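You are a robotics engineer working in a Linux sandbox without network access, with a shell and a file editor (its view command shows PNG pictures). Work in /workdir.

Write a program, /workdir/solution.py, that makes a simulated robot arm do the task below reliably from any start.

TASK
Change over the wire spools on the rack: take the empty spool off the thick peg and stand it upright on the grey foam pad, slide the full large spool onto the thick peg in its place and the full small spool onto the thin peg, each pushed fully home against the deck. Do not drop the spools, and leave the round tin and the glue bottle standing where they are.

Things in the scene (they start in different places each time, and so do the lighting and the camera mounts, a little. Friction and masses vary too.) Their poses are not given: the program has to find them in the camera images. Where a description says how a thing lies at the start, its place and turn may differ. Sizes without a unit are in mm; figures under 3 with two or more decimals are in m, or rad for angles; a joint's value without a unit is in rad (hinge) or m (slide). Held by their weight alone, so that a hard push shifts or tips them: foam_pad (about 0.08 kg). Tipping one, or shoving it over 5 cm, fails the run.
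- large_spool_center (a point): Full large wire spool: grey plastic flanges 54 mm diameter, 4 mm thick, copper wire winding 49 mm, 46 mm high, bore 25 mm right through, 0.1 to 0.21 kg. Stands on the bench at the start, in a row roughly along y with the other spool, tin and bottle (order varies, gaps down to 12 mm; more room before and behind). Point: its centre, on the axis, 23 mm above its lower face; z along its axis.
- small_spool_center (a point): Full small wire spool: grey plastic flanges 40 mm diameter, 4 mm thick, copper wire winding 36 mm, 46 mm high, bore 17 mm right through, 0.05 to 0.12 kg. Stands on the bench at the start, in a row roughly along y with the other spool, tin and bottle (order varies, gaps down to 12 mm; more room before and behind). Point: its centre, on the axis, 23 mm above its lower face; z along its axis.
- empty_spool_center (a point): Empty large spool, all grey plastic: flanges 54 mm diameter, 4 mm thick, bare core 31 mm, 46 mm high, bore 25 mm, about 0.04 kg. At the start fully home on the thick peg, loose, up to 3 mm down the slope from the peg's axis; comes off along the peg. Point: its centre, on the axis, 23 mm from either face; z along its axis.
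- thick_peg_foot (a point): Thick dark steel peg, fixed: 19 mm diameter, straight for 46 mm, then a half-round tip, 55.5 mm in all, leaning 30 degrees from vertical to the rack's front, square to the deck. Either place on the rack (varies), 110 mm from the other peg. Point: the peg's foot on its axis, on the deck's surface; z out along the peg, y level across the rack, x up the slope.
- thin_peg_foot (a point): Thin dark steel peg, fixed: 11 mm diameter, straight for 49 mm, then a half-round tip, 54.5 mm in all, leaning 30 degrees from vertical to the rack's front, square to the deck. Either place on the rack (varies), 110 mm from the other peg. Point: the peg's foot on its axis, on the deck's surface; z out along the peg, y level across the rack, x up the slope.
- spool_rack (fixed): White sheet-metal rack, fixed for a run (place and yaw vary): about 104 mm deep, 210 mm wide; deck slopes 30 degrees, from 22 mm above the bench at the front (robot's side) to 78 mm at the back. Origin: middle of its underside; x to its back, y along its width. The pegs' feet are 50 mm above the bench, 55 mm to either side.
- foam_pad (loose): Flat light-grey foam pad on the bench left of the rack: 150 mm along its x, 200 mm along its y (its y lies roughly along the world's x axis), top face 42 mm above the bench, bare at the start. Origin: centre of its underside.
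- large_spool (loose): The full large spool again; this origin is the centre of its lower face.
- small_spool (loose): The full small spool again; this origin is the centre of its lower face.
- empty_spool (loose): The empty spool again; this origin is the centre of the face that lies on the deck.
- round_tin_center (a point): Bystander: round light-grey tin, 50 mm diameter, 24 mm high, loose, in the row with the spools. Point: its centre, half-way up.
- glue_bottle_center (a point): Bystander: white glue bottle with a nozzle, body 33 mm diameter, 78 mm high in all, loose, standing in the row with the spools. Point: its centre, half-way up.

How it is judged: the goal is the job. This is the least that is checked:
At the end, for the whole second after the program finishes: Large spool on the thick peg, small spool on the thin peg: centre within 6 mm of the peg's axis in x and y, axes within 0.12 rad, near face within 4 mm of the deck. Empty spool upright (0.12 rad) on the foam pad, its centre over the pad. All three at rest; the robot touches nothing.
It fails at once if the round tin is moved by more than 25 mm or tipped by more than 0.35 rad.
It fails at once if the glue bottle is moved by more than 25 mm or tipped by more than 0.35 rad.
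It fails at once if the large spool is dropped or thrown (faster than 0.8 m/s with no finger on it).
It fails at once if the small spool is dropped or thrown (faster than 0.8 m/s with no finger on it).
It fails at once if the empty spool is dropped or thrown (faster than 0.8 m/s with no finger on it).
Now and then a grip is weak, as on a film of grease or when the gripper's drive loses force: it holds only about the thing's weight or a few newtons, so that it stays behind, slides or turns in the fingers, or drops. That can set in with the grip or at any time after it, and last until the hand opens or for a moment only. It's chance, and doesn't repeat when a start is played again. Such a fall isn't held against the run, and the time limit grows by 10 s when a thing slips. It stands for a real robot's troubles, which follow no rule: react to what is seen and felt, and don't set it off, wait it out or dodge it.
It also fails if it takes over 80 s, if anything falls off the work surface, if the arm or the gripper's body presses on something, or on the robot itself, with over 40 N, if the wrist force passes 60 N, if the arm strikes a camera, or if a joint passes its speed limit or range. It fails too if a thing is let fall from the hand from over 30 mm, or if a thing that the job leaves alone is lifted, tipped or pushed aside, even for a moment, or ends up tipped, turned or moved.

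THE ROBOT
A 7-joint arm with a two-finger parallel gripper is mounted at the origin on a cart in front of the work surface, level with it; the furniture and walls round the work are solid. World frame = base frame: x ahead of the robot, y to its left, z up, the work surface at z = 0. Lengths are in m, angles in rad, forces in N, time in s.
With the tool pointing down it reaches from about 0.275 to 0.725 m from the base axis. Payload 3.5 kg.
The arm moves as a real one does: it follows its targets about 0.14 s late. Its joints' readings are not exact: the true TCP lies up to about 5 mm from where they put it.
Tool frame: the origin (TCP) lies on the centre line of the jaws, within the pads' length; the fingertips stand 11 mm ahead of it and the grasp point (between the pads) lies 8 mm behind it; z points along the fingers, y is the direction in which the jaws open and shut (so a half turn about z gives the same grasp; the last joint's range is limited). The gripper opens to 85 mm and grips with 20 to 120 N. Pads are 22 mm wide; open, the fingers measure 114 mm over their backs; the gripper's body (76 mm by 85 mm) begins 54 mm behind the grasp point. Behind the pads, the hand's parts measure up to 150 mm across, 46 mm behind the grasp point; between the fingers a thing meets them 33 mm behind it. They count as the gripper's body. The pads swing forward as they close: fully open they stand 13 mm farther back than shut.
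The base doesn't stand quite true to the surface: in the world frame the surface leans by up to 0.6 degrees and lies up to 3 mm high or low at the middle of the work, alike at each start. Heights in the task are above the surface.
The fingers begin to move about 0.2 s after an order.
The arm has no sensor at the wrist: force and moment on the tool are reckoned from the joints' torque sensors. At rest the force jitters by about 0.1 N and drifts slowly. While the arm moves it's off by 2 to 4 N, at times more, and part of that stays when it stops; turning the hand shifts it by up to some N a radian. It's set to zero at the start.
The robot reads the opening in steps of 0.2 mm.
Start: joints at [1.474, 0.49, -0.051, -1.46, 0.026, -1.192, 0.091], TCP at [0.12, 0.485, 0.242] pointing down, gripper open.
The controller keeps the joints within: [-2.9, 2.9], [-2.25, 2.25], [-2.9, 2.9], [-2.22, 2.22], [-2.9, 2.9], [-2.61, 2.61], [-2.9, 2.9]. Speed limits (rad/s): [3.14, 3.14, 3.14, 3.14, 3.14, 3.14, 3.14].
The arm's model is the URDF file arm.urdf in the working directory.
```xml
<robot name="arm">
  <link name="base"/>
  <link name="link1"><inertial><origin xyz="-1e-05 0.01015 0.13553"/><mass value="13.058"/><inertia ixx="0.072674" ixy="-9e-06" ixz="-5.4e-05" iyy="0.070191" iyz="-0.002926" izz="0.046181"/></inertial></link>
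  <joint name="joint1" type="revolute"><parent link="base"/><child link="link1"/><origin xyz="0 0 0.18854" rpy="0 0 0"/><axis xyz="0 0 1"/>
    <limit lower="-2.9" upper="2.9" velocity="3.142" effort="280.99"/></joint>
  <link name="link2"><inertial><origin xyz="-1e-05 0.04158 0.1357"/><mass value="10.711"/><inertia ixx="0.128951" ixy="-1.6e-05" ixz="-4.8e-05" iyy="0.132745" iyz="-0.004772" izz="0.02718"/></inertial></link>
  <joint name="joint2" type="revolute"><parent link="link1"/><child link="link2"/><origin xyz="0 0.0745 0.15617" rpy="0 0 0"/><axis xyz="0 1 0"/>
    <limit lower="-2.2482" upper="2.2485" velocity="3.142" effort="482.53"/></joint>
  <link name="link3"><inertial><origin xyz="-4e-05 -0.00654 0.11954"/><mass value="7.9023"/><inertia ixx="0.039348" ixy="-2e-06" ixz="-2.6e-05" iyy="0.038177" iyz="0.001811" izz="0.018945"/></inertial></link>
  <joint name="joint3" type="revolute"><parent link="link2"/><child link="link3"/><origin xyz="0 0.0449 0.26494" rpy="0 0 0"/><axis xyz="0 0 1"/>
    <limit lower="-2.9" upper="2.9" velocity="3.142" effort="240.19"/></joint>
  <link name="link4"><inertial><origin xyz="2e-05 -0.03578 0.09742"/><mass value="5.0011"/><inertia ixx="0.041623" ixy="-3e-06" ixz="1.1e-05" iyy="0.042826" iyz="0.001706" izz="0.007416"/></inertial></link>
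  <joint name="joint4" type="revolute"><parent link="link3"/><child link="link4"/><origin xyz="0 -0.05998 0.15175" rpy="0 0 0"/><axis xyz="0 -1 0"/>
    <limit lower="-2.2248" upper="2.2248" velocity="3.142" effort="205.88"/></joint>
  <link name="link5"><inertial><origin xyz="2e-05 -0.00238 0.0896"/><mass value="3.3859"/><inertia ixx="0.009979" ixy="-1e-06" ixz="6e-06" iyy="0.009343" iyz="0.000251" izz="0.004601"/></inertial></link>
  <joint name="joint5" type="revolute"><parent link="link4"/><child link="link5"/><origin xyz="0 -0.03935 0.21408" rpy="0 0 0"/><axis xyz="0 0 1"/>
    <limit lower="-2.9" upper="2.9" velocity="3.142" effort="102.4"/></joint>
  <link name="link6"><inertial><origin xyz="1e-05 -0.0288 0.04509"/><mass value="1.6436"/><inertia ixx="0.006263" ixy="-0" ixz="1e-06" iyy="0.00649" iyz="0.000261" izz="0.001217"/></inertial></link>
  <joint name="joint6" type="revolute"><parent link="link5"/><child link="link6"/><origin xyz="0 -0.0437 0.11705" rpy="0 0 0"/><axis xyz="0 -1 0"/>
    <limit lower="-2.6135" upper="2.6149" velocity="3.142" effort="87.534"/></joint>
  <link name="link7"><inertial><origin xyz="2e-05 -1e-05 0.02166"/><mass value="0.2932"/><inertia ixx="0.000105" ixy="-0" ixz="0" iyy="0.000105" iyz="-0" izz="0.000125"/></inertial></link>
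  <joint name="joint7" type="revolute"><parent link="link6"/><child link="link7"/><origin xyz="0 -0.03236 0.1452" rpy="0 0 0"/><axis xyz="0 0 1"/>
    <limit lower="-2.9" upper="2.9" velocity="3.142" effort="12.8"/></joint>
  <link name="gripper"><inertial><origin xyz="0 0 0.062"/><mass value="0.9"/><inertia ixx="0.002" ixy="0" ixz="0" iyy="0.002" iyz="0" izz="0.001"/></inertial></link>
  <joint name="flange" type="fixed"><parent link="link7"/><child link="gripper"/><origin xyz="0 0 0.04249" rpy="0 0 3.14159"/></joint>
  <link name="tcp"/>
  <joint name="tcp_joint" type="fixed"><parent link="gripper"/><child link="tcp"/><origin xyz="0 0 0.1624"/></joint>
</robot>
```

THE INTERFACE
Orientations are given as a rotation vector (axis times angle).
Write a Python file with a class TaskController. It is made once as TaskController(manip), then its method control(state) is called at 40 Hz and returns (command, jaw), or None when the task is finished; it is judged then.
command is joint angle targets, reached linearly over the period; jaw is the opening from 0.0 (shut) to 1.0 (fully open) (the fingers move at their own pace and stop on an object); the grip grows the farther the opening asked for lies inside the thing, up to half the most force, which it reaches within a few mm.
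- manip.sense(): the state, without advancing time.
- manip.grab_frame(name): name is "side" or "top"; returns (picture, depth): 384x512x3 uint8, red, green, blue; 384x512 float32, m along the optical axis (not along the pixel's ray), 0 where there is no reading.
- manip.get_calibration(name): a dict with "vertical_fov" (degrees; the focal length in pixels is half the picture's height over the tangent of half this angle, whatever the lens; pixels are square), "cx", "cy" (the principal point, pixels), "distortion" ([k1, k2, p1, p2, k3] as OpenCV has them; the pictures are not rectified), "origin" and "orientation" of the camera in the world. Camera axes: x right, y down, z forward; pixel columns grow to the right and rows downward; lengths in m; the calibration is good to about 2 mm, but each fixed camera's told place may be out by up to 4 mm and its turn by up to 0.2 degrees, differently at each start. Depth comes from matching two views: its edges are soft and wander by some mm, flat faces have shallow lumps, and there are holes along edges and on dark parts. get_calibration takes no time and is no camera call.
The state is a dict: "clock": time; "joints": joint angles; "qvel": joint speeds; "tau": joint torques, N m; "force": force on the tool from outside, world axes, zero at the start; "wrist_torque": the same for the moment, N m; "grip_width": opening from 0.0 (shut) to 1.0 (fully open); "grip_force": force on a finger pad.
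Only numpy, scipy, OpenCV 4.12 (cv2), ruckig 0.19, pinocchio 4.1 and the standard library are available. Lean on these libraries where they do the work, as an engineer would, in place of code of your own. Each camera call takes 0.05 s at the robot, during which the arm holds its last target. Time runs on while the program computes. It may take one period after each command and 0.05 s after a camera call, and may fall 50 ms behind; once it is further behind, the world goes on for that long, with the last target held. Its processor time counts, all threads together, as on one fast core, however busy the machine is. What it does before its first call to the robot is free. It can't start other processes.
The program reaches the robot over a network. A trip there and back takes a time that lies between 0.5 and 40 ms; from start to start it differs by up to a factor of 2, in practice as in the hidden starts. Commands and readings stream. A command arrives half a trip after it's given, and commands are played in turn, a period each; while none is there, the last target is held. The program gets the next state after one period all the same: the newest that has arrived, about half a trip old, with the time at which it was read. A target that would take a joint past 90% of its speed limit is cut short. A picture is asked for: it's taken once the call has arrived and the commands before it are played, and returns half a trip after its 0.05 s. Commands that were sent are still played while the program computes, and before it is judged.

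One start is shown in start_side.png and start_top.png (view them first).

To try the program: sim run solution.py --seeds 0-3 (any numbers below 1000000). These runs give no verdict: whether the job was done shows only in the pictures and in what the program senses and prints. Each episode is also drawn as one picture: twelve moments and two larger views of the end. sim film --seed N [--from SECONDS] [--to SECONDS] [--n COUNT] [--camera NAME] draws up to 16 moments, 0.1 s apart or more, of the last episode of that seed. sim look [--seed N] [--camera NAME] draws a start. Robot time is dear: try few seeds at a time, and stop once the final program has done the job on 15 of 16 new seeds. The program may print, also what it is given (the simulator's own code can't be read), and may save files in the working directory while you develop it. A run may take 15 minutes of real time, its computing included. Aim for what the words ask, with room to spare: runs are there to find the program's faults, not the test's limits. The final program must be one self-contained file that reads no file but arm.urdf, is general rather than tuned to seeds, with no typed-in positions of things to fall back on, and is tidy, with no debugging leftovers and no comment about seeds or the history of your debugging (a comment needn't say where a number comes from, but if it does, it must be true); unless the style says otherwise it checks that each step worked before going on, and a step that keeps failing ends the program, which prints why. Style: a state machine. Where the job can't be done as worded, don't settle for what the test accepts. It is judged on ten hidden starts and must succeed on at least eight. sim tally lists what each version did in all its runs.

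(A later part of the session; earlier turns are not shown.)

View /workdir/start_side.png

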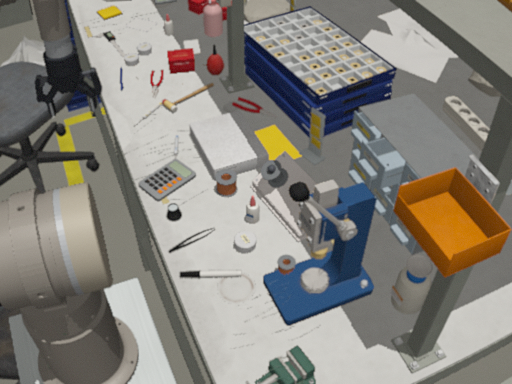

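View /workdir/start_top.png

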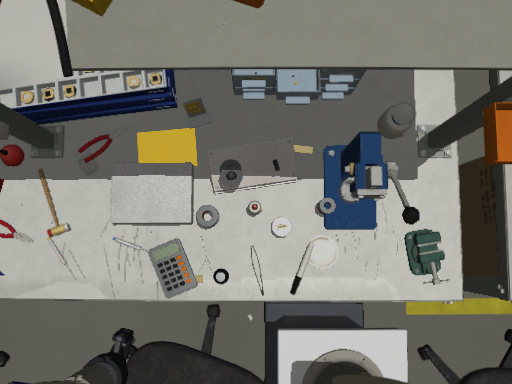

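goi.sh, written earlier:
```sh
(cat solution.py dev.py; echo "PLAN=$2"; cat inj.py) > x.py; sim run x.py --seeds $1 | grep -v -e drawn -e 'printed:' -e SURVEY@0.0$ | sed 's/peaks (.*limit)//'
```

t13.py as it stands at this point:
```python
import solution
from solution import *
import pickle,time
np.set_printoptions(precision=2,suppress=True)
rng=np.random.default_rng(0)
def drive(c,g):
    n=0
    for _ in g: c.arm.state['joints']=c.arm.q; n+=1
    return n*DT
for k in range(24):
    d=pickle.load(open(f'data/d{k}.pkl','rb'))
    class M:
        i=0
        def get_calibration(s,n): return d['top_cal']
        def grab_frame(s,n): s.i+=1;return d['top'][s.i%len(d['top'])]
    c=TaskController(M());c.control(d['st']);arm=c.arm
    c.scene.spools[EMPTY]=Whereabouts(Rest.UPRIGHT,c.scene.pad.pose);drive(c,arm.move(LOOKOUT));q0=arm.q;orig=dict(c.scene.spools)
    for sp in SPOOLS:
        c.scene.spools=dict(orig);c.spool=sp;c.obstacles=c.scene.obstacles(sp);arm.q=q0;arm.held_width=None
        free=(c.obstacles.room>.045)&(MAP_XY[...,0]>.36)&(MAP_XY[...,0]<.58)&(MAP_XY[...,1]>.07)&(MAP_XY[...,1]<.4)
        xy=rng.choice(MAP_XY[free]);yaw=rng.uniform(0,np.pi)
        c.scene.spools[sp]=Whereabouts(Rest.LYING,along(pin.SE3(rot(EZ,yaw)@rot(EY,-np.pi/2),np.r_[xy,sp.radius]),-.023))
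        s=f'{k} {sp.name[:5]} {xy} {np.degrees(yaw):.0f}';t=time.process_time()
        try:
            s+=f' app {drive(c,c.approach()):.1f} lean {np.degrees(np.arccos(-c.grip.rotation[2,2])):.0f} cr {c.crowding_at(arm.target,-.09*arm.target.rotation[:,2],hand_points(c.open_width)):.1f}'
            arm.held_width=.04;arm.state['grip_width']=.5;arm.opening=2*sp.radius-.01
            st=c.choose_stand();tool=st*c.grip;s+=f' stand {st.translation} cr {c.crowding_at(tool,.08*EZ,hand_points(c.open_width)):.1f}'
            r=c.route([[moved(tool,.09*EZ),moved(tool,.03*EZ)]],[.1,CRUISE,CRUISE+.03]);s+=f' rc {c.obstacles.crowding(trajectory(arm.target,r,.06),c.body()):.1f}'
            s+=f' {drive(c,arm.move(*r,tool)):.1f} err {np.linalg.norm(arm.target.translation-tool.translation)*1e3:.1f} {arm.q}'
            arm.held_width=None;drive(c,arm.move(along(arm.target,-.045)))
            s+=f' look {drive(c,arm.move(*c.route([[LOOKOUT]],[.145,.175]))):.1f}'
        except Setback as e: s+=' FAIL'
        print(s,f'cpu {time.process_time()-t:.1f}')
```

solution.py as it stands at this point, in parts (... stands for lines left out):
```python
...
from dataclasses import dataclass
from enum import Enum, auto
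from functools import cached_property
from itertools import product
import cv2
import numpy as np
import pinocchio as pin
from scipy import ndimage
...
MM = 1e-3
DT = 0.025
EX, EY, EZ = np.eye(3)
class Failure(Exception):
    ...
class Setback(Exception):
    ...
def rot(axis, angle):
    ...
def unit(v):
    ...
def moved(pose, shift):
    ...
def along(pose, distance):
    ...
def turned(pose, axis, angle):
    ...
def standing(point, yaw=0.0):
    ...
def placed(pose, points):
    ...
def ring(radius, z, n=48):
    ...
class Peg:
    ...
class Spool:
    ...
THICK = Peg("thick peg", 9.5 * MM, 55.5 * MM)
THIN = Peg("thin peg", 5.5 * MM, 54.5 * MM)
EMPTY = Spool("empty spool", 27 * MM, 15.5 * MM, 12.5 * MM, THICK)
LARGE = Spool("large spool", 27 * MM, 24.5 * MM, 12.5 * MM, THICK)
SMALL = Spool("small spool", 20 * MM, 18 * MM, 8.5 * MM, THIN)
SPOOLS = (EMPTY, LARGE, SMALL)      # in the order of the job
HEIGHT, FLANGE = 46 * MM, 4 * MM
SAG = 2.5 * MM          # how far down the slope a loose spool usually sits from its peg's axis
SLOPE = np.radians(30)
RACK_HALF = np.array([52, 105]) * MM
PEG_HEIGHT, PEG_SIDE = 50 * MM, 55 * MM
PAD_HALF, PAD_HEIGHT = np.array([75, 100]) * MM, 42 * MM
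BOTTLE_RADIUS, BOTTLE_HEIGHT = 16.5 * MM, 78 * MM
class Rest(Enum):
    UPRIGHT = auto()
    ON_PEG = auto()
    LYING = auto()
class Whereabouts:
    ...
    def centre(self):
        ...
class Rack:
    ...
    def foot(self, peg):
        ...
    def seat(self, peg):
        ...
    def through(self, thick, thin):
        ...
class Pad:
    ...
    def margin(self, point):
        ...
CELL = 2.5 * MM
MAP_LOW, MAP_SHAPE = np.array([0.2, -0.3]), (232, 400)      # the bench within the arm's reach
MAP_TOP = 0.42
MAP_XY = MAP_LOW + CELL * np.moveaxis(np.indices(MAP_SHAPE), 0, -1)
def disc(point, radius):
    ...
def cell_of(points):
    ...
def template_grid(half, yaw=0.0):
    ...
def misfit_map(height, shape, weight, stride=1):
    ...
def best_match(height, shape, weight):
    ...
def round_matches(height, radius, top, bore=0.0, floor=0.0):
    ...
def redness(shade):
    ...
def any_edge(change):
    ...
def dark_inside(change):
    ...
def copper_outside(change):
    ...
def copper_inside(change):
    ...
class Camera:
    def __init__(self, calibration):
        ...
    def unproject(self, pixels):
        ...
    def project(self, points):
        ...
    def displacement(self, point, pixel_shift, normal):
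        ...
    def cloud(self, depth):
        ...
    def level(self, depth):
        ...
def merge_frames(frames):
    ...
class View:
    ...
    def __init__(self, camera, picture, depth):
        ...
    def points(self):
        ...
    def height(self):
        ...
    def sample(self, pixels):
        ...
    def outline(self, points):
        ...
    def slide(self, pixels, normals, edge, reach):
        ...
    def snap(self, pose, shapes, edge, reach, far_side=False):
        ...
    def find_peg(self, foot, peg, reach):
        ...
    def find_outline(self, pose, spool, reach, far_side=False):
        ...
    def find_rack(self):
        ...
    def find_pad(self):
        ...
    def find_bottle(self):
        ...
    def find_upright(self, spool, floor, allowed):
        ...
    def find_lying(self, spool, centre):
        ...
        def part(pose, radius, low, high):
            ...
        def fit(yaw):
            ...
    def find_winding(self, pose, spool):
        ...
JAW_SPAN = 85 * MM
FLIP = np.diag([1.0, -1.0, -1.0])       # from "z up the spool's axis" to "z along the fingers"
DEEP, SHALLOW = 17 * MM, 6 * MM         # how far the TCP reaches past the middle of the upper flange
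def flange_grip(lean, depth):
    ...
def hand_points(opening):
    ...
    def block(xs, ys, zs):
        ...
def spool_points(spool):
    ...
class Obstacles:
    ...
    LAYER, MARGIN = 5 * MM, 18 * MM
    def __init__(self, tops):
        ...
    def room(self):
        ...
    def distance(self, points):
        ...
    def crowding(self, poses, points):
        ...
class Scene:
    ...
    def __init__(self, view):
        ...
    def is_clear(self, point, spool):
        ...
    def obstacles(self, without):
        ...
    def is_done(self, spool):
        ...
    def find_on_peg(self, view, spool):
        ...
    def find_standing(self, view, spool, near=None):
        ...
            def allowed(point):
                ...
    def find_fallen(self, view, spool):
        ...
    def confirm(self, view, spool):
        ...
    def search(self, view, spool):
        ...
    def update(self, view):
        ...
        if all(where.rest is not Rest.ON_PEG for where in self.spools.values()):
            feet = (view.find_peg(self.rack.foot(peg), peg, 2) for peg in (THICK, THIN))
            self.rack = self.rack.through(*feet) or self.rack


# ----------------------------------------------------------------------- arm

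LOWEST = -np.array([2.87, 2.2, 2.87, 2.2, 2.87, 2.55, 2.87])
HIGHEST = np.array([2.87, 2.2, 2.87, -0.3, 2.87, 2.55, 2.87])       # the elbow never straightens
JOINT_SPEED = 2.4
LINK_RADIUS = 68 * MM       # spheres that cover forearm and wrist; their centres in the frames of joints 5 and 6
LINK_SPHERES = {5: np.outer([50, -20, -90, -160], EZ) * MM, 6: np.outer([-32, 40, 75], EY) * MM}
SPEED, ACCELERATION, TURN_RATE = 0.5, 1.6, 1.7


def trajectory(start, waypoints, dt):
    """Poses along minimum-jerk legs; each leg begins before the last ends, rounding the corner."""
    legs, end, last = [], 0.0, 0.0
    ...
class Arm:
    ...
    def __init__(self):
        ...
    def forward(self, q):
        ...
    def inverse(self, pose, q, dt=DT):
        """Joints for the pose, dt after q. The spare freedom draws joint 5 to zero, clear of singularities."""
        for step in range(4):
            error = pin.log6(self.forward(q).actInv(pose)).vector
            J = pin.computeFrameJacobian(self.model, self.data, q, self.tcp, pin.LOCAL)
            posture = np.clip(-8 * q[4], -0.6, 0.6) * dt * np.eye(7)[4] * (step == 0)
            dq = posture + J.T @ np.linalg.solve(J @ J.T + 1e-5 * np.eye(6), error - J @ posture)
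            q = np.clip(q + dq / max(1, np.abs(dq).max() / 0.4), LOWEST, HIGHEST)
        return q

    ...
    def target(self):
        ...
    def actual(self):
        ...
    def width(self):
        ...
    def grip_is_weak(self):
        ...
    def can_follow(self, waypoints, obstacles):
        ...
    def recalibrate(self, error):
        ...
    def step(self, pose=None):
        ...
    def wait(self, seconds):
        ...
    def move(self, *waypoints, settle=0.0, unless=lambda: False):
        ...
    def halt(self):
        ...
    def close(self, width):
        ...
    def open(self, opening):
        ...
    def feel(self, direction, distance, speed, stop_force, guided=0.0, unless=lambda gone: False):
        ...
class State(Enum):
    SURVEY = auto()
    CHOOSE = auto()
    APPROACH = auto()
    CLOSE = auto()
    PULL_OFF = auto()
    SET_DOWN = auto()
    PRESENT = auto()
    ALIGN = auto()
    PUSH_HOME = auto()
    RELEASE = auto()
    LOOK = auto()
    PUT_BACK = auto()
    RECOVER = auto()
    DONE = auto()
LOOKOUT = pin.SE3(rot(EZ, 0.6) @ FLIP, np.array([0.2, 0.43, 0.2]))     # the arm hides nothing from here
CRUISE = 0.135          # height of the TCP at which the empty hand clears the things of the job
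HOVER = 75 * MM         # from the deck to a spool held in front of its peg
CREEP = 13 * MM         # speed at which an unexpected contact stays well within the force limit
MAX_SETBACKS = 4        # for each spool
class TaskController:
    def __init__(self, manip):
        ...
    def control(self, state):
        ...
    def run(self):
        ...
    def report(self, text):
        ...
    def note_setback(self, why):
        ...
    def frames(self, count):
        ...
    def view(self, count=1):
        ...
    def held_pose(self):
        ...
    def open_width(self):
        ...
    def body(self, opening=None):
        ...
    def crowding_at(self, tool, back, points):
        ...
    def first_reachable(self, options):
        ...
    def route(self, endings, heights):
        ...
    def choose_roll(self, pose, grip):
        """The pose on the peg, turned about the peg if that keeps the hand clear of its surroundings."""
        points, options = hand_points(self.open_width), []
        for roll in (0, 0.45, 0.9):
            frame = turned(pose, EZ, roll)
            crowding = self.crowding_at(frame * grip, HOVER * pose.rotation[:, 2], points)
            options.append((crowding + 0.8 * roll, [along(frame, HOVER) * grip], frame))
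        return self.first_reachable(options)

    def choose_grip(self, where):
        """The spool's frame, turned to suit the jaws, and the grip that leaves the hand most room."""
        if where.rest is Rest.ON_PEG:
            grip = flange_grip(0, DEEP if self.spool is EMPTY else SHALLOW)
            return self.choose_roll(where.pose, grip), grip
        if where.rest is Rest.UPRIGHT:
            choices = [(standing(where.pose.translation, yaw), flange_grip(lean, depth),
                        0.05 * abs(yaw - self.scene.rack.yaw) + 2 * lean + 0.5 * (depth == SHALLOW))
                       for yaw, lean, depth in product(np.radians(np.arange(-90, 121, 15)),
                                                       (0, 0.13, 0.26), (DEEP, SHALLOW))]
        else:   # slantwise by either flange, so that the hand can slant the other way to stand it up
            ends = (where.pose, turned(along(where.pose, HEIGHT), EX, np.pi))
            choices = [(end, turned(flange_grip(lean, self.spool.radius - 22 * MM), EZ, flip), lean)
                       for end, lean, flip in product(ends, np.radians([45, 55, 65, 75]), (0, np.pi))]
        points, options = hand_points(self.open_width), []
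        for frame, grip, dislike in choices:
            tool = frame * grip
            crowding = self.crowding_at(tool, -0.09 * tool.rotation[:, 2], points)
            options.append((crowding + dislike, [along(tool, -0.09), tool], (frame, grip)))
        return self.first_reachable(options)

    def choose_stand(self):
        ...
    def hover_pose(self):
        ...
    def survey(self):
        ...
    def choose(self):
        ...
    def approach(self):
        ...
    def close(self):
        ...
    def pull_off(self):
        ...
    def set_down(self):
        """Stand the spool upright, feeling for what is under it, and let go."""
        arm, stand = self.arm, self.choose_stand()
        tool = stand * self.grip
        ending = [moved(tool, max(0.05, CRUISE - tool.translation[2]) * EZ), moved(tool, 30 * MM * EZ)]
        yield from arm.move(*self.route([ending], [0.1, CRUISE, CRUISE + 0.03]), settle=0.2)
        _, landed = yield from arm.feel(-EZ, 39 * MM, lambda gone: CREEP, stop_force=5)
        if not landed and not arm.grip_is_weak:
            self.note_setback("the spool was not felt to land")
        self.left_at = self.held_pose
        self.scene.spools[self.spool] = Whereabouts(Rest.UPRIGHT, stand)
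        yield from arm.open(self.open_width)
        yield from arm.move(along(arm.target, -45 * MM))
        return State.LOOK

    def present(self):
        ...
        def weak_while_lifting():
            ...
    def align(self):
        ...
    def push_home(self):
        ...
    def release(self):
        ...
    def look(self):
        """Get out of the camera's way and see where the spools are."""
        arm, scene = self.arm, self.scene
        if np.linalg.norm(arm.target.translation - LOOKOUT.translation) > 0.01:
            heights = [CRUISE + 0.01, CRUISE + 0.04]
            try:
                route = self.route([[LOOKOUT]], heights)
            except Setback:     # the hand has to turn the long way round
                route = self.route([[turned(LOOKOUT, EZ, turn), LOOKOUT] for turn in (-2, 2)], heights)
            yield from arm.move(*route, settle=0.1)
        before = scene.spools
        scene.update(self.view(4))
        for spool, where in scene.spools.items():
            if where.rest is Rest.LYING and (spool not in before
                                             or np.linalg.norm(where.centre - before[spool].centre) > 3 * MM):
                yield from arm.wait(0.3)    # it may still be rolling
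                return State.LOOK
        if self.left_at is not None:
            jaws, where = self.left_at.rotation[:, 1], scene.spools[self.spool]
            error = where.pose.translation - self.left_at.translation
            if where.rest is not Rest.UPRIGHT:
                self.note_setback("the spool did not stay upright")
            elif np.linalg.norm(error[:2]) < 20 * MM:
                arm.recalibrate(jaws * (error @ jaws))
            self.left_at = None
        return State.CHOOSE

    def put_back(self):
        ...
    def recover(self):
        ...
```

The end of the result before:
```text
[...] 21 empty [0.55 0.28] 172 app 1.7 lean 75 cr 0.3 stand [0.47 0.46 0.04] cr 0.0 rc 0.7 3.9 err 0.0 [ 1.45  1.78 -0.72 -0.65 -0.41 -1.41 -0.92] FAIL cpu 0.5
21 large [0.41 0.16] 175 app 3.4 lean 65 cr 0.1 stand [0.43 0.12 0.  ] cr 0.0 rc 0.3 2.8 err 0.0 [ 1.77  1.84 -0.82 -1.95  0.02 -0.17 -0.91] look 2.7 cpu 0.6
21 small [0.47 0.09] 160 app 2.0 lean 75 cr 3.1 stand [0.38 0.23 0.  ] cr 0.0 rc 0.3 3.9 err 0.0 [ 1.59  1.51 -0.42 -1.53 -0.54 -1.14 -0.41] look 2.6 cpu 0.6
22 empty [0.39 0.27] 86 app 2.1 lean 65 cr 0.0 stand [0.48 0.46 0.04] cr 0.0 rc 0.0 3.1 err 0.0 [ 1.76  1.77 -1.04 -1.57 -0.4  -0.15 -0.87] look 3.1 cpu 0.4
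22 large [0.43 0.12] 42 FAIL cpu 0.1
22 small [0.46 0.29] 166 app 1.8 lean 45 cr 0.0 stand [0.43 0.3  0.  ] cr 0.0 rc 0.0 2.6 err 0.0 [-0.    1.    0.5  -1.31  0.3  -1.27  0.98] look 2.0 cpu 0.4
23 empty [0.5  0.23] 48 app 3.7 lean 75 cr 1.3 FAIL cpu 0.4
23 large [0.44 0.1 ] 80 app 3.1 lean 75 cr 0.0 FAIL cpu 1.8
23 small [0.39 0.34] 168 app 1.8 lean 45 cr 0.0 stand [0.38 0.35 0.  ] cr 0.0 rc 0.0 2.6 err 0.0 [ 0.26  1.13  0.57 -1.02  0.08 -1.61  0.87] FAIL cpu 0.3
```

```bash
cd /workdir; python3 - <<'E'
s=open('solution.py').read()
def rep(a,b):
    global s
    assert s.count(a)==1,(s.count(a),a)
    s=s.replace(a,b)
rep('''        """Joints for the pose, dt after q. The spare freedom draws joint 5 to zero, clear of singularities."""
        for step in range(4):''','''        """Joints for the pose, dt after q. The spare freedom keeps them in their easy ranges."""
        posture = dt * np.clip(12 * (np.clip(q, EASY_LOW, EASY_HIGH) - q) - 4 * q * np.eye(7)[4], -2, 2)
        for _ in range(4):''')
rep('''            posture = np.clip(-8 * q[4], -0.6, 0.6) * dt * np.eye(7)[4] * (step == 0)
''','')
rep('''LOWEST, HIGHEST)
''','''LOWEST, HIGHEST)
            posture = np.zeros(7)
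''')
rep('''LOWEST = -np.array([2.87, 2.2, 2.87, 2.2, 2.87, 2.55, 2.87])
HIGHEST = np.array([2.87, 2.2, 2.87, -0.3, 2.87, 2.55, 2.87])       # the elbow never straightens
''','''LOWEST = -np.array([2.87, 2.2, 2.87, 2.2, 2.87, 2.55, 2.87])
HIGHEST = np.array([2.87, 1.75, 2.87, -0.3, 2.87, 2.55, 2.87])      # the elbow neither drops nor straightens
EASY_LOW = -np.array([2.5, 1.0, 0.6, 2.0, 2.0, 2.2, 2.5])
EASY_HIGH = np.array([2.5, 1.25, 0.6, -0.6, 2.0, 2.2, 2.5])
''')
rep("The spare freedom keeps them in their easy ranges.",'''

        The spare freedom keeps them in their easy ranges and joint 5 near zero, clear of singularities.
        '''.replace("\n\n","\n\n",1))
rep('dt after q. \n','dt after q.\n')
rep('''            except Setback:     # the hand has to turn the long way round
                route = self.route([[turned(LOOKOUT, EZ, turn), LOOKOUT] for turn in (-2, 2)], heights)
''','''            except Setback:     # a slanting hand has to right itself first
                over = np.r_[0.5 * unit(arm.target.translation[:2]), CRUISE + 0.04]
                route = self.route([[standing(over, yaw) * pin.SE3(FLIP, np.zeros(3)), LOOKOUT]
                                    for yaw in (0.5, -1.0, 2.0)], heights)
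''')
rep("(0, np.pi))]","(0, np.pi))]")
rep("EZ, flip), lean)","EZ, flip), 4 * lean)")
open('solution.py','w').write(s)
s=open('t13.py').read()
s=s.replace("drive(c,arm.move(*c.route([[LOOKOUT]],[.145,.175])))","drive(c,lk(c))").replace("for k in range(24):","def lk(c):\n    c.scene.update=lambda v:None;c.view=lambda n:None\n    yield from c.look()\nfor k in range(24):")
open('t13.py','w').write(s)
E
python3 t13.py > o.txt; grep -c FAIL o.txt; grep FAIL o.txt; head -12 o.txt
```

```text
20
0 empty [0.38 0.28] 49 FAIL cpu 0.1
0 small [0.37 0.23] 146 app 2.1 lean 45 cr 0.0 stand [0.38 0.25 0.  ] cr 0.0 rc 0.0 2.7 err 0.0 [-0.09  0.96  0.59 -1.47  0.17 -1.29  0.89] FAIL cpu 0.5
2 empty [0.4  0.29] 147 app 3.0 lean 65 cr 0.2 stand [0.52 0.44 0.04] cr 0.0 FAIL cpu 0.2
3 small [0.37 0.33] 97 FAIL cpu 0.1
4 empty [0.36 0.26] 76 FAIL cpu 0.1
5 empty [0.42 0.24] 116 app 2.4 lean 65 cr 0.3 stand [0.47 0.39 0.04] cr 0.0 rc 0.0 2.6 err 0.0 [-0.18  1.13  0.72 -1.27  0.51 -1.2   1.12] FAIL cpu 0.8
5 large [0.41 0.22] 69 FAIL cpu 0.2
6 small [0.4  0.28] 70 app 3.2 lean 75 cr 0.2 FAIL cpu 1.9
7 empty [0.38 0.16] 24 FAIL cpu 0.1
7 large [0.5  0.13] 95 app 2.8 lean 75 cr 5.4 FAIL cpu 1.3
8 large [0.46 0.19] 168 FAIL cpu 0.1
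9 small [0.4  0.16] 70 app 3.4 lean 45 cr 0.0 stand [0.4  0.18 0.  ] cr 0.0 rc 0.0 3.1 err 0.0 [-0.05  1.05  0.51 -1.25  0.05 -1.55  0.69] FAIL cpu 1.2
15 small [0.36 0.22] 167 FAIL cpu 0.1
16 large [0.44 0.25] 90 FAIL cpu 0.1
17 large [0.51 0.17] 83 app 3.0 lean 75 cr 0.1 FAIL cpu 2.3
19 small [0.53 0.24] 131 app 2.3 lean 45 cr 0.0 stand [0.5  0.28 0.  ] cr 0.0 rc 0.0 2.6 err 0.0 [-0.11  1.09  0.63 -1.12  0.17 -1.38  1.1 ] FAIL cpu 0.9
20 empty [0.52 0.17] 174 app 3.2 lean 75 cr 18.7 FAIL cpu 0.6
22 large [0.43 0.12] 42 FAIL cpu 0.1
23 empty [0.5  0.23] 48 app 3.7 lean 75 cr 1.3 stand [0.51 0.41 0.04] cr 0.0 FAIL cpu 0.4
23 small [0.39 0.34] 168 app 1.8 lean 45 cr 0.0 stand [0.38 0.35 0.  ] cr 0.0 rc 0.0 2.6 err 0.0 [ 0.24  1.12  0.59 -1.03  0.06 -1.61  0.88] FAIL cpu 0.7
0 empty [0.38 0.28] 49 FAIL cpu 0.1
0 large [0.42 0.13] 7 app 3.4 lean 65 cr 0.0 stand [0.45 0.12 0.  ] cr 0.1 rc 0.0 3.0 err 0.0 [ 1.47  1.59 -0.69 -1.71 -0.34 -0.62 -0.66] look 2.6 cpu 0.4
0 small [0.37 0.23] 146 app 2.1 lean 45 cr 0.0 stand [0.38 0.25 0.  ] cr 0.0 rc 0.0 2.7 err 0.0 [-0.09  0.96  0.59 -1.47  0.17 -1.29  0.89] FAIL cpu 0.5
1 empty [0.36 0.19] 164 app 1.5 lean 65 cr 0.0 stand [0.48 0.43 0.04] cr 0.0 rc 0.0 3.9 err 0.0 [ 1.36  1.67 -0.64 -0.62 -0.33 -1.45 -0.97] look 2.6 cpu 0.3
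1 large [0.47 0.26] 131 app 2.1 lean 65 cr 0.0 stand [0.5  0.23 0.  ] cr 0.0 rc 0.0 3.9 err 0.0 [ 1.06  1.67 -0.5  -0.68 -0.28 -1.62 -0.77] look 2.2 cpu 0.4
1 small [0.4  0.24] 98 app 2.9 lean 45 cr 0.0 stand [0.38 0.3  0.  ] cr 0.0 rc 0.0 2.6 err 0.0 [-0.29  0.76  0.65 -2.03  0.77 -0.53  0.95] look 2.8 cpu 0.4
2 empty [0.4  0.29] 147 app 3.0 lean 65 cr 0.2 stand [0.52 0.44 0.04] cr 0.0 FAIL cpu 0.2
2 large [0.55 0.18] 0 app 1.9 lean 65 cr 0.1 stand [0.55 0.12 0.  ] cr 0.0 rc 0.0 3.5 err 0.0 [ 1.18  1.59 -0.67 -1.36 -0.4  -0.84 -0.77] look 2.5 cpu 0.4
2 small [0.4  0.21] 6 app 3.4 lean 65 cr 0.0 stand [0.43 0.2  0.  ] cr 0.0 rc 0.0 2.8 err 0.0 [ 1.51  1.53 -0.61 -1.5  -0.31 -0.92 -0.69] look 2.5 cpu 0.6
3 empty [0.4  0.23] 131 app 2.3 lean 45 cr 1.3 stand [0.49 0.43 0.04] cr 0.0 rc 0.0 2.6 err 0.0 [ 0.13  1.08  0.65 -0.96  0.21 -1.37  1.31] look 2.1 cpu 0.4
3 large [0.47 0.26] 155 app 1.9 lean 45 cr 0.1 stand [0.45 0.28 0.  ] cr 0.0 rc 0.0 2.6 err 0.0 [-0.19  0.97  0.65 -1.46  0.24 -1.12  1.11] look 2.3 cpu 0.4
3 small [0.37 0.33] 97 FAIL cpu 0.1
```

```bash
cd /workdir; python3 - <<'E'
s=open('solution.py').read()
def rep(a,b):
    global s
    assert s.count(a)==1,(s.count(a),a)
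    s=s.replace(a,b)
rep("np.radians([45, 55, 65, 75])","np.radians([45, 55, 65, 75, 85])")
rep('''        points, options = hand_points(self.open_width), []
        for xy, turn in product(spots, np.radians(np.arange(-180, 180, 30))):
            stand = standing(np.r_[xy, floor], heading + turn)
            tool = stand * self.grip
            cost = self.crowding_at(tool, 0.08 * EZ, points) + 5 * np.linalg.norm(xy - centre) + 0.2 * abs(turn)
            options.append((cost, [moved(tool, max(0.05, CRUISE - tool.translation[2]) * EZ), tool], stand))
        return self.first_reachable(options)
''','''        # To spare the hand a flat slant, the spool may land on its rim and rock upright.
        tilt = np.clip(np.arccos(-self.grip.rotation[2, 2]) - 1.0, 0, 0.3)
        points, options = hand_points(self.open_width), []
        for xy, turn in product(spots, np.radians(np.arange(-180, 180, 30))):
            stand = turned(standing(np.r_[xy, floor + self.spool.radius * np.sin(tilt)], heading + turn), EY, -tilt)
            tool = stand * self.grip
            cost = self.crowding_at(tool, 0.08 * EZ, points) + 5 * np.linalg.norm(xy - centre) + 0.2 * abs(turn)
            options.append((cost, [moved(tool, (CRUISE + 0.04 - tool.translation[2]) * EZ), tool], stand))
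        return self.first_reachable(options)
''')
rep('''        yield from arm.move(along(arm.target, -45 * MM))
''','''        yield from arm.move(moved(arm.target, 45 * MM * EZ))
''')
rep("[0.1, CRUISE, CRUISE + 0.03]","[0.1, CRUISE, CRUISE + 0.04]")
open('solution.py','w').write(s)
E
sed -i 's/along(arm.target,-.045)/moved(arm.target,.045*EZ)/' t13.py; python3 t13.py > o.txt; grep -c FAIL o.txt; grep FAIL o.txt; sh goi.sh 0-3 "{'d651':[('topple','large',(.48,.22),62)],'94be':[('topple','small',(.44,.2),58)],'935c':[('topple','large',(.40,.2),65)],'9eb2':[('topple','small',(.53,.2),55)]}"
```

```text
10
0 empty [0.38 0.28] 49 FAIL cpu 0.1
2 empty [0.4  0.29] 147 app 3.0 lean 65 cr 0.2 stand [0.5  0.44 0.05] cr 0.0 FAIL cpu 0.3
3 small [0.37 0.33] 97 FAIL cpu 0.1
4 empty [0.36 0.26] 76 FAIL cpu 0.1
5 large [0.41 0.22] 69 FAIL cpu 0.1
7 empty [0.38 0.16] 24 FAIL cpu 0.1
8 large [0.46 0.19] 168 FAIL cpu 0.1
15 small [0.36 0.22] 167 FAIL cpu 0.1
16 large [0.44 0.25] 90 FAIL cpu 0.1
22 large [0.43 0.12] 42 FAIL cpu 0.1
seed 0: ran (64.63 s, 2.73 s of it while the program computed)
  : {'wrist_N': 23.18, 'joint_speed': 0.63}
    id d651_3
     CHOOSE@1.5 <roll 0> <empty spool ON_PEG [0.644 0.094 0.048] yaw -0 lean -0 z 27> APPROACH@1.5 CLOSE@4.3 <recal [-0.  -2.2 -0. ]> PULL_OFF@5.5 <gone 63.0/75 False> <stand [0.52  0.442 0.042] 90> SET_DOWN@7.0 <gone 29.8/39 True> LOOK@12.6 <recal [ 1.6 -0.   0. ]>
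     22.6 s  setback in PRESENT (large spool): toppled on purpose
     CHOOSE@14.1 <large spool UPRIGHT [0.489 0.274 0.   ] yaw -0 lean -0 z 27> APPROACH@14.6 CLOSE@16.5 [[('topple', 'large', (0.48, 0.22), 62)]] PRESENT@17.3
     RECOVER@22.6 LOOK@23.2
     CHOOSE@26.8 <large spool LYING [0.401 0.261 0.027] yaw -20 lean 45 z 40> APPROACH@27.3 CLOSE@29.3 <stand [0.375 0.275 0.   ] -20> SET_DOWN@30.1 <gone 29.4/39 True> LOOK@36.3 <recal [0.5 1.5 0. ]>
     CHOOSE@38.0 <large spool UPRIGHT [0.371 0.278 0.   ] yaw 15 lean -0 z 27> APPROACH@38.5 CLOSE@40.0 <roll 0> PRESENT@40.8 <seen [-1. -1.  0.] 0.0deg> ALIGN@42.7 PUSH_HOME@43.1 <gone 70.8/81 True> RELEASE@49.0 <seen [-1.5 -0.1  0. ] -0.3deg>
     CHOOSE@50.1 <small spool UPRIGHT [0.451 0.176 0.   ] yaw -15 lean -0 z 27> APPROACH@50.2 CLOSE@51.4 <roll 0> PRESENT@52.2 <seen [ 2.2 -1.3  0. ] -0.1deg> ALIGN@53.7 PUSH_HOME@54.1 <gone 71.0/81 True> RELEASE@60.1 LOOK@61.0
     63.3 s  done: both full spools are home and the empty one stands on the pad
     CHOOSE@63.0 DONE@63.3
seed 1: ran (62.11 s, 1.84 s of it while the program computed)
  : {'wrist_N': 23.62, 'joint_speed': 0.68}
    id 94be_4
     CHOOSE@0.9 <roll 0> <empty spool ON_PEG [0.53  0.291 0.049] yaw 9 lean -0 z 27> APPROACH@0.9 CLOSE@3.0 <recal [-0.4  2.4  0. ]> PULL_OFF@4.1 <gone 63.1/75 False> <stand [0.466 0.466 0.042] 99> SET_DOWN@5.6 <gone 26.4/39 True> LOOK@11.0 <recal [-3.2 -0.5 -0. ]>
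     CHOOSE@12.6 <large spool UPRIGHT [0.401 0.149 0.   ] yaw 15 lean -0 z 27> APPROACH@13.0 CLOSE@15.0 <roll 0> PRESENT@15.8 <seen [-1.   0.2  0. ] 0.0deg> ALIGN@17.4 PUSH_HOME@17.9 <gone 70.6/81 True> RELEASE@23.8 <seen [-1.8  0.3 -0. ] -0.1deg>
     31.8 s  setback in PRESENT (small spool): toppled on purpose
     CHOOSE@24.8 <small spool UPRIGHT [0.438 0.229 0.   ] yaw 15 lean -0 z 27> APPROACH@24.9 CLOSE@26.3 [[('topple', 'small', (0.44, 0.2), 58)]] PRESENT@27.1
     RECOVER@31.8 LOOK@32.3
     CHOOSE@35.5 <small spool LYING [0.441 0.205 0.02 ] yaw -46 lean 45 z 45> APPROACH@35.9 CLOSE@38.1 <stand [0.375 0.25  0.   ] -46> SET_DOWN@38.9 <gone 30.2/39 True> LOOK@45.0 <recal [ 0.3  0.3 -0. ]>
     CHOOSE@47.2 <small spool UPRIGHT [0.372 0.253 0.   ] yaw 15 lean -0 z 27> APPROACH@47.5 CLOSE@49.0 <roll 0> PRESENT@49.8 <seen [-2.4  1.5  0. ] 0.8deg> ALIGN@51.4 PUSH_HOME@51.8 <gone 71.3/81 True> RELEASE@57.8 LOOK@58.7
     60.8 s  done: both full spools are home and the empty one stands on the pad
     CHOOSE@60.5 DONE@60.8
seed 2: ran (64.59 s, 2.0 s of it while the program computed)
  : {'wrist_N': 25.61, 'joint_speed': 0.67}
    id 935c_3
     CHOOSE@1.2 <roll 0> <empty spool ON_PEG [0.636 0.105 0.048] yaw 1 lean -0 z 27> APPROACH@1.2 CLOSE@4.0 <recal [ 0.  -1.2 -0. ]> PULL_OFF@5.1 <gone 63.7/75 False> <stand [0.48  0.432 0.042] 91> SET_DOWN@6.6 <gone 30.5/39 True> LOOK@12.3 <recal [2.1 0.1 0. ]>
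     21.9 s  setback in PRESENT (large spool): toppled on purpose
     CHOOSE@13.8 <large spool UPRIGHT [0.49 0.27 0.  ] yaw -0 lean -0 z 27> APPROACH@14.2 CLOSE@16.1 [[('topple', 'large', (0.4, 0.2), 65)]] PRESENT@16.9
     RECOVER@21.9 LOOK@22.4
     CHOOSE@25.7 <large spool LYING [0.382 0.201 0.027] yaw -46 lean 45 z 40> APPROACH@26.2 CLOSE@28.5 <stand [0.375 0.25  0.   ] 14> SET_DOWN@29.3 <gone 30.8/39 True> LOOK@35.8 <recal [-0.5  2.  -0. ]>
     CHOOSE@37.2 <large spool UPRIGHT [0.374 0.252 0.   ] yaw -0 lean -0 z 27> APPROACH@37.6 CLOSE@39.1 <roll 0> PRESENT@39.9 <seen [-0.4 -1.8  0. ] 0.4deg> ALIGN@41.7 PUSH_HOME@42.1 <gone 70.3/81 True> RELEASE@48.0 <seen [-1.7 -0.1  0. ] -0.1deg>
     CHOOSE@49.0 <small spool UPRIGHT [0.423 0.316 0.   ] yaw 60 lean -0 z 27> APPROACH@49.2 CLOSE@50.9 <roll 0> PRESENT@51.8 <seen [ 0.9 -1.7  0. ] 0.1deg> ALIGN@53.8 PUSH_HOME@54.2 <gone 70.1/81 True> RELEASE@60.1 LOOK@61.0
     63.3 s  done: both full spools are home and the empty one stands on the pad
     CHOOSE@62.9 DONE@63.3
seed 3: ran (68.75 s, 2.22 s of it while the program computed)
  : {'wrist_N': 24.87, 'joint_speed': 0.62}
    id 9eb2_3
      5.7 s  setback in PUT_BACK (empty spool): the grip is weak
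     CHOOSE@1.4 <roll 26> <empty spool ON_PEG [0.637 0.097 0.048] yaw 33 lean -0 z 27> APPROACH@1.4 CLOSE@4.2 <recal [ 1.2 -1.9  0.5]> PULL_OFF@5.3 <gone -0.6/75 True> PUT_BACK@5.7 CLOSE@6.3 <recal [ 0.1 -0.2  0. ]> PULL_OFF@7.4 <gone 63.6/75 False> <stand [0.49  0.427 0.042] 123> SET_DOWN@8.9 <gone 26.4/39 True> LOOK@14.3 <recal [-2.8 -1.8 -0. ]>
     CHOOSE@16.3 <large spool UPRIGHT [0.467 0.274 0.   ] yaw 15 lean -0 z 27> APPROACH@16.7 CLOSE@18.5 <roll 26> PRESENT@19.4 <seen [-1.9  0.1  0. ] 0.2deg> ALIGN@21.0 PUSH_HOME@21.5 <gone 71.4/81 True> RELEASE@27.5 <seen [-0.7  0.9  0. ] -0.7deg>
     34.6 s  setback in PRESENT (small spool): toppled on purpose
     CHOOSE@28.5 <small spool UPRIGHT [0.468 0.079 0.   ] yaw 60 lean -0 z 27> APPROACH@28.6 CLOSE@30.1 [[('topple', 'small', (0.53, 0.2), 55)]] PRESENT@30.9
     RECOVER@34.6 LOOK@35.2
     CHOOSE@38.0 <small spool LYING [0.524 0.1   0.02 ] yaw -62 lean 45 z 45> APPROACH@38.5 CLOSE@41.0 <stand [0.5   0.125 0.   ] 58> SET_DOWN@41.9 <gone 32.6/39 True> LOOK@49.2 <recal [ 0.9 -0.6  0. ]>
     54.5 s  setback in PUT_BACK (small spool): the grip is weak
     CHOOSE@51.2 <small spool UPRIGHT [0.5   0.123 0.   ] yaw -30 lean -0 z 27> APPROACH@51.5 CLOSE@53.7 PUT_BACK@54.5 CLOSE@55.1 <roll 0> PRESENT@55.9 <seen [-1.5  0.1  0. ] 0.6deg> ALIGN@57.6 PUSH_HOME@58.1 <gone 72.2/81 True> RELEASE@64.2 LOOK@65.2
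     67.4 s  done: both full spools are home and the empty one stands on the pad
     CHOOSE@67.1 DONE@67.4
4 run
```

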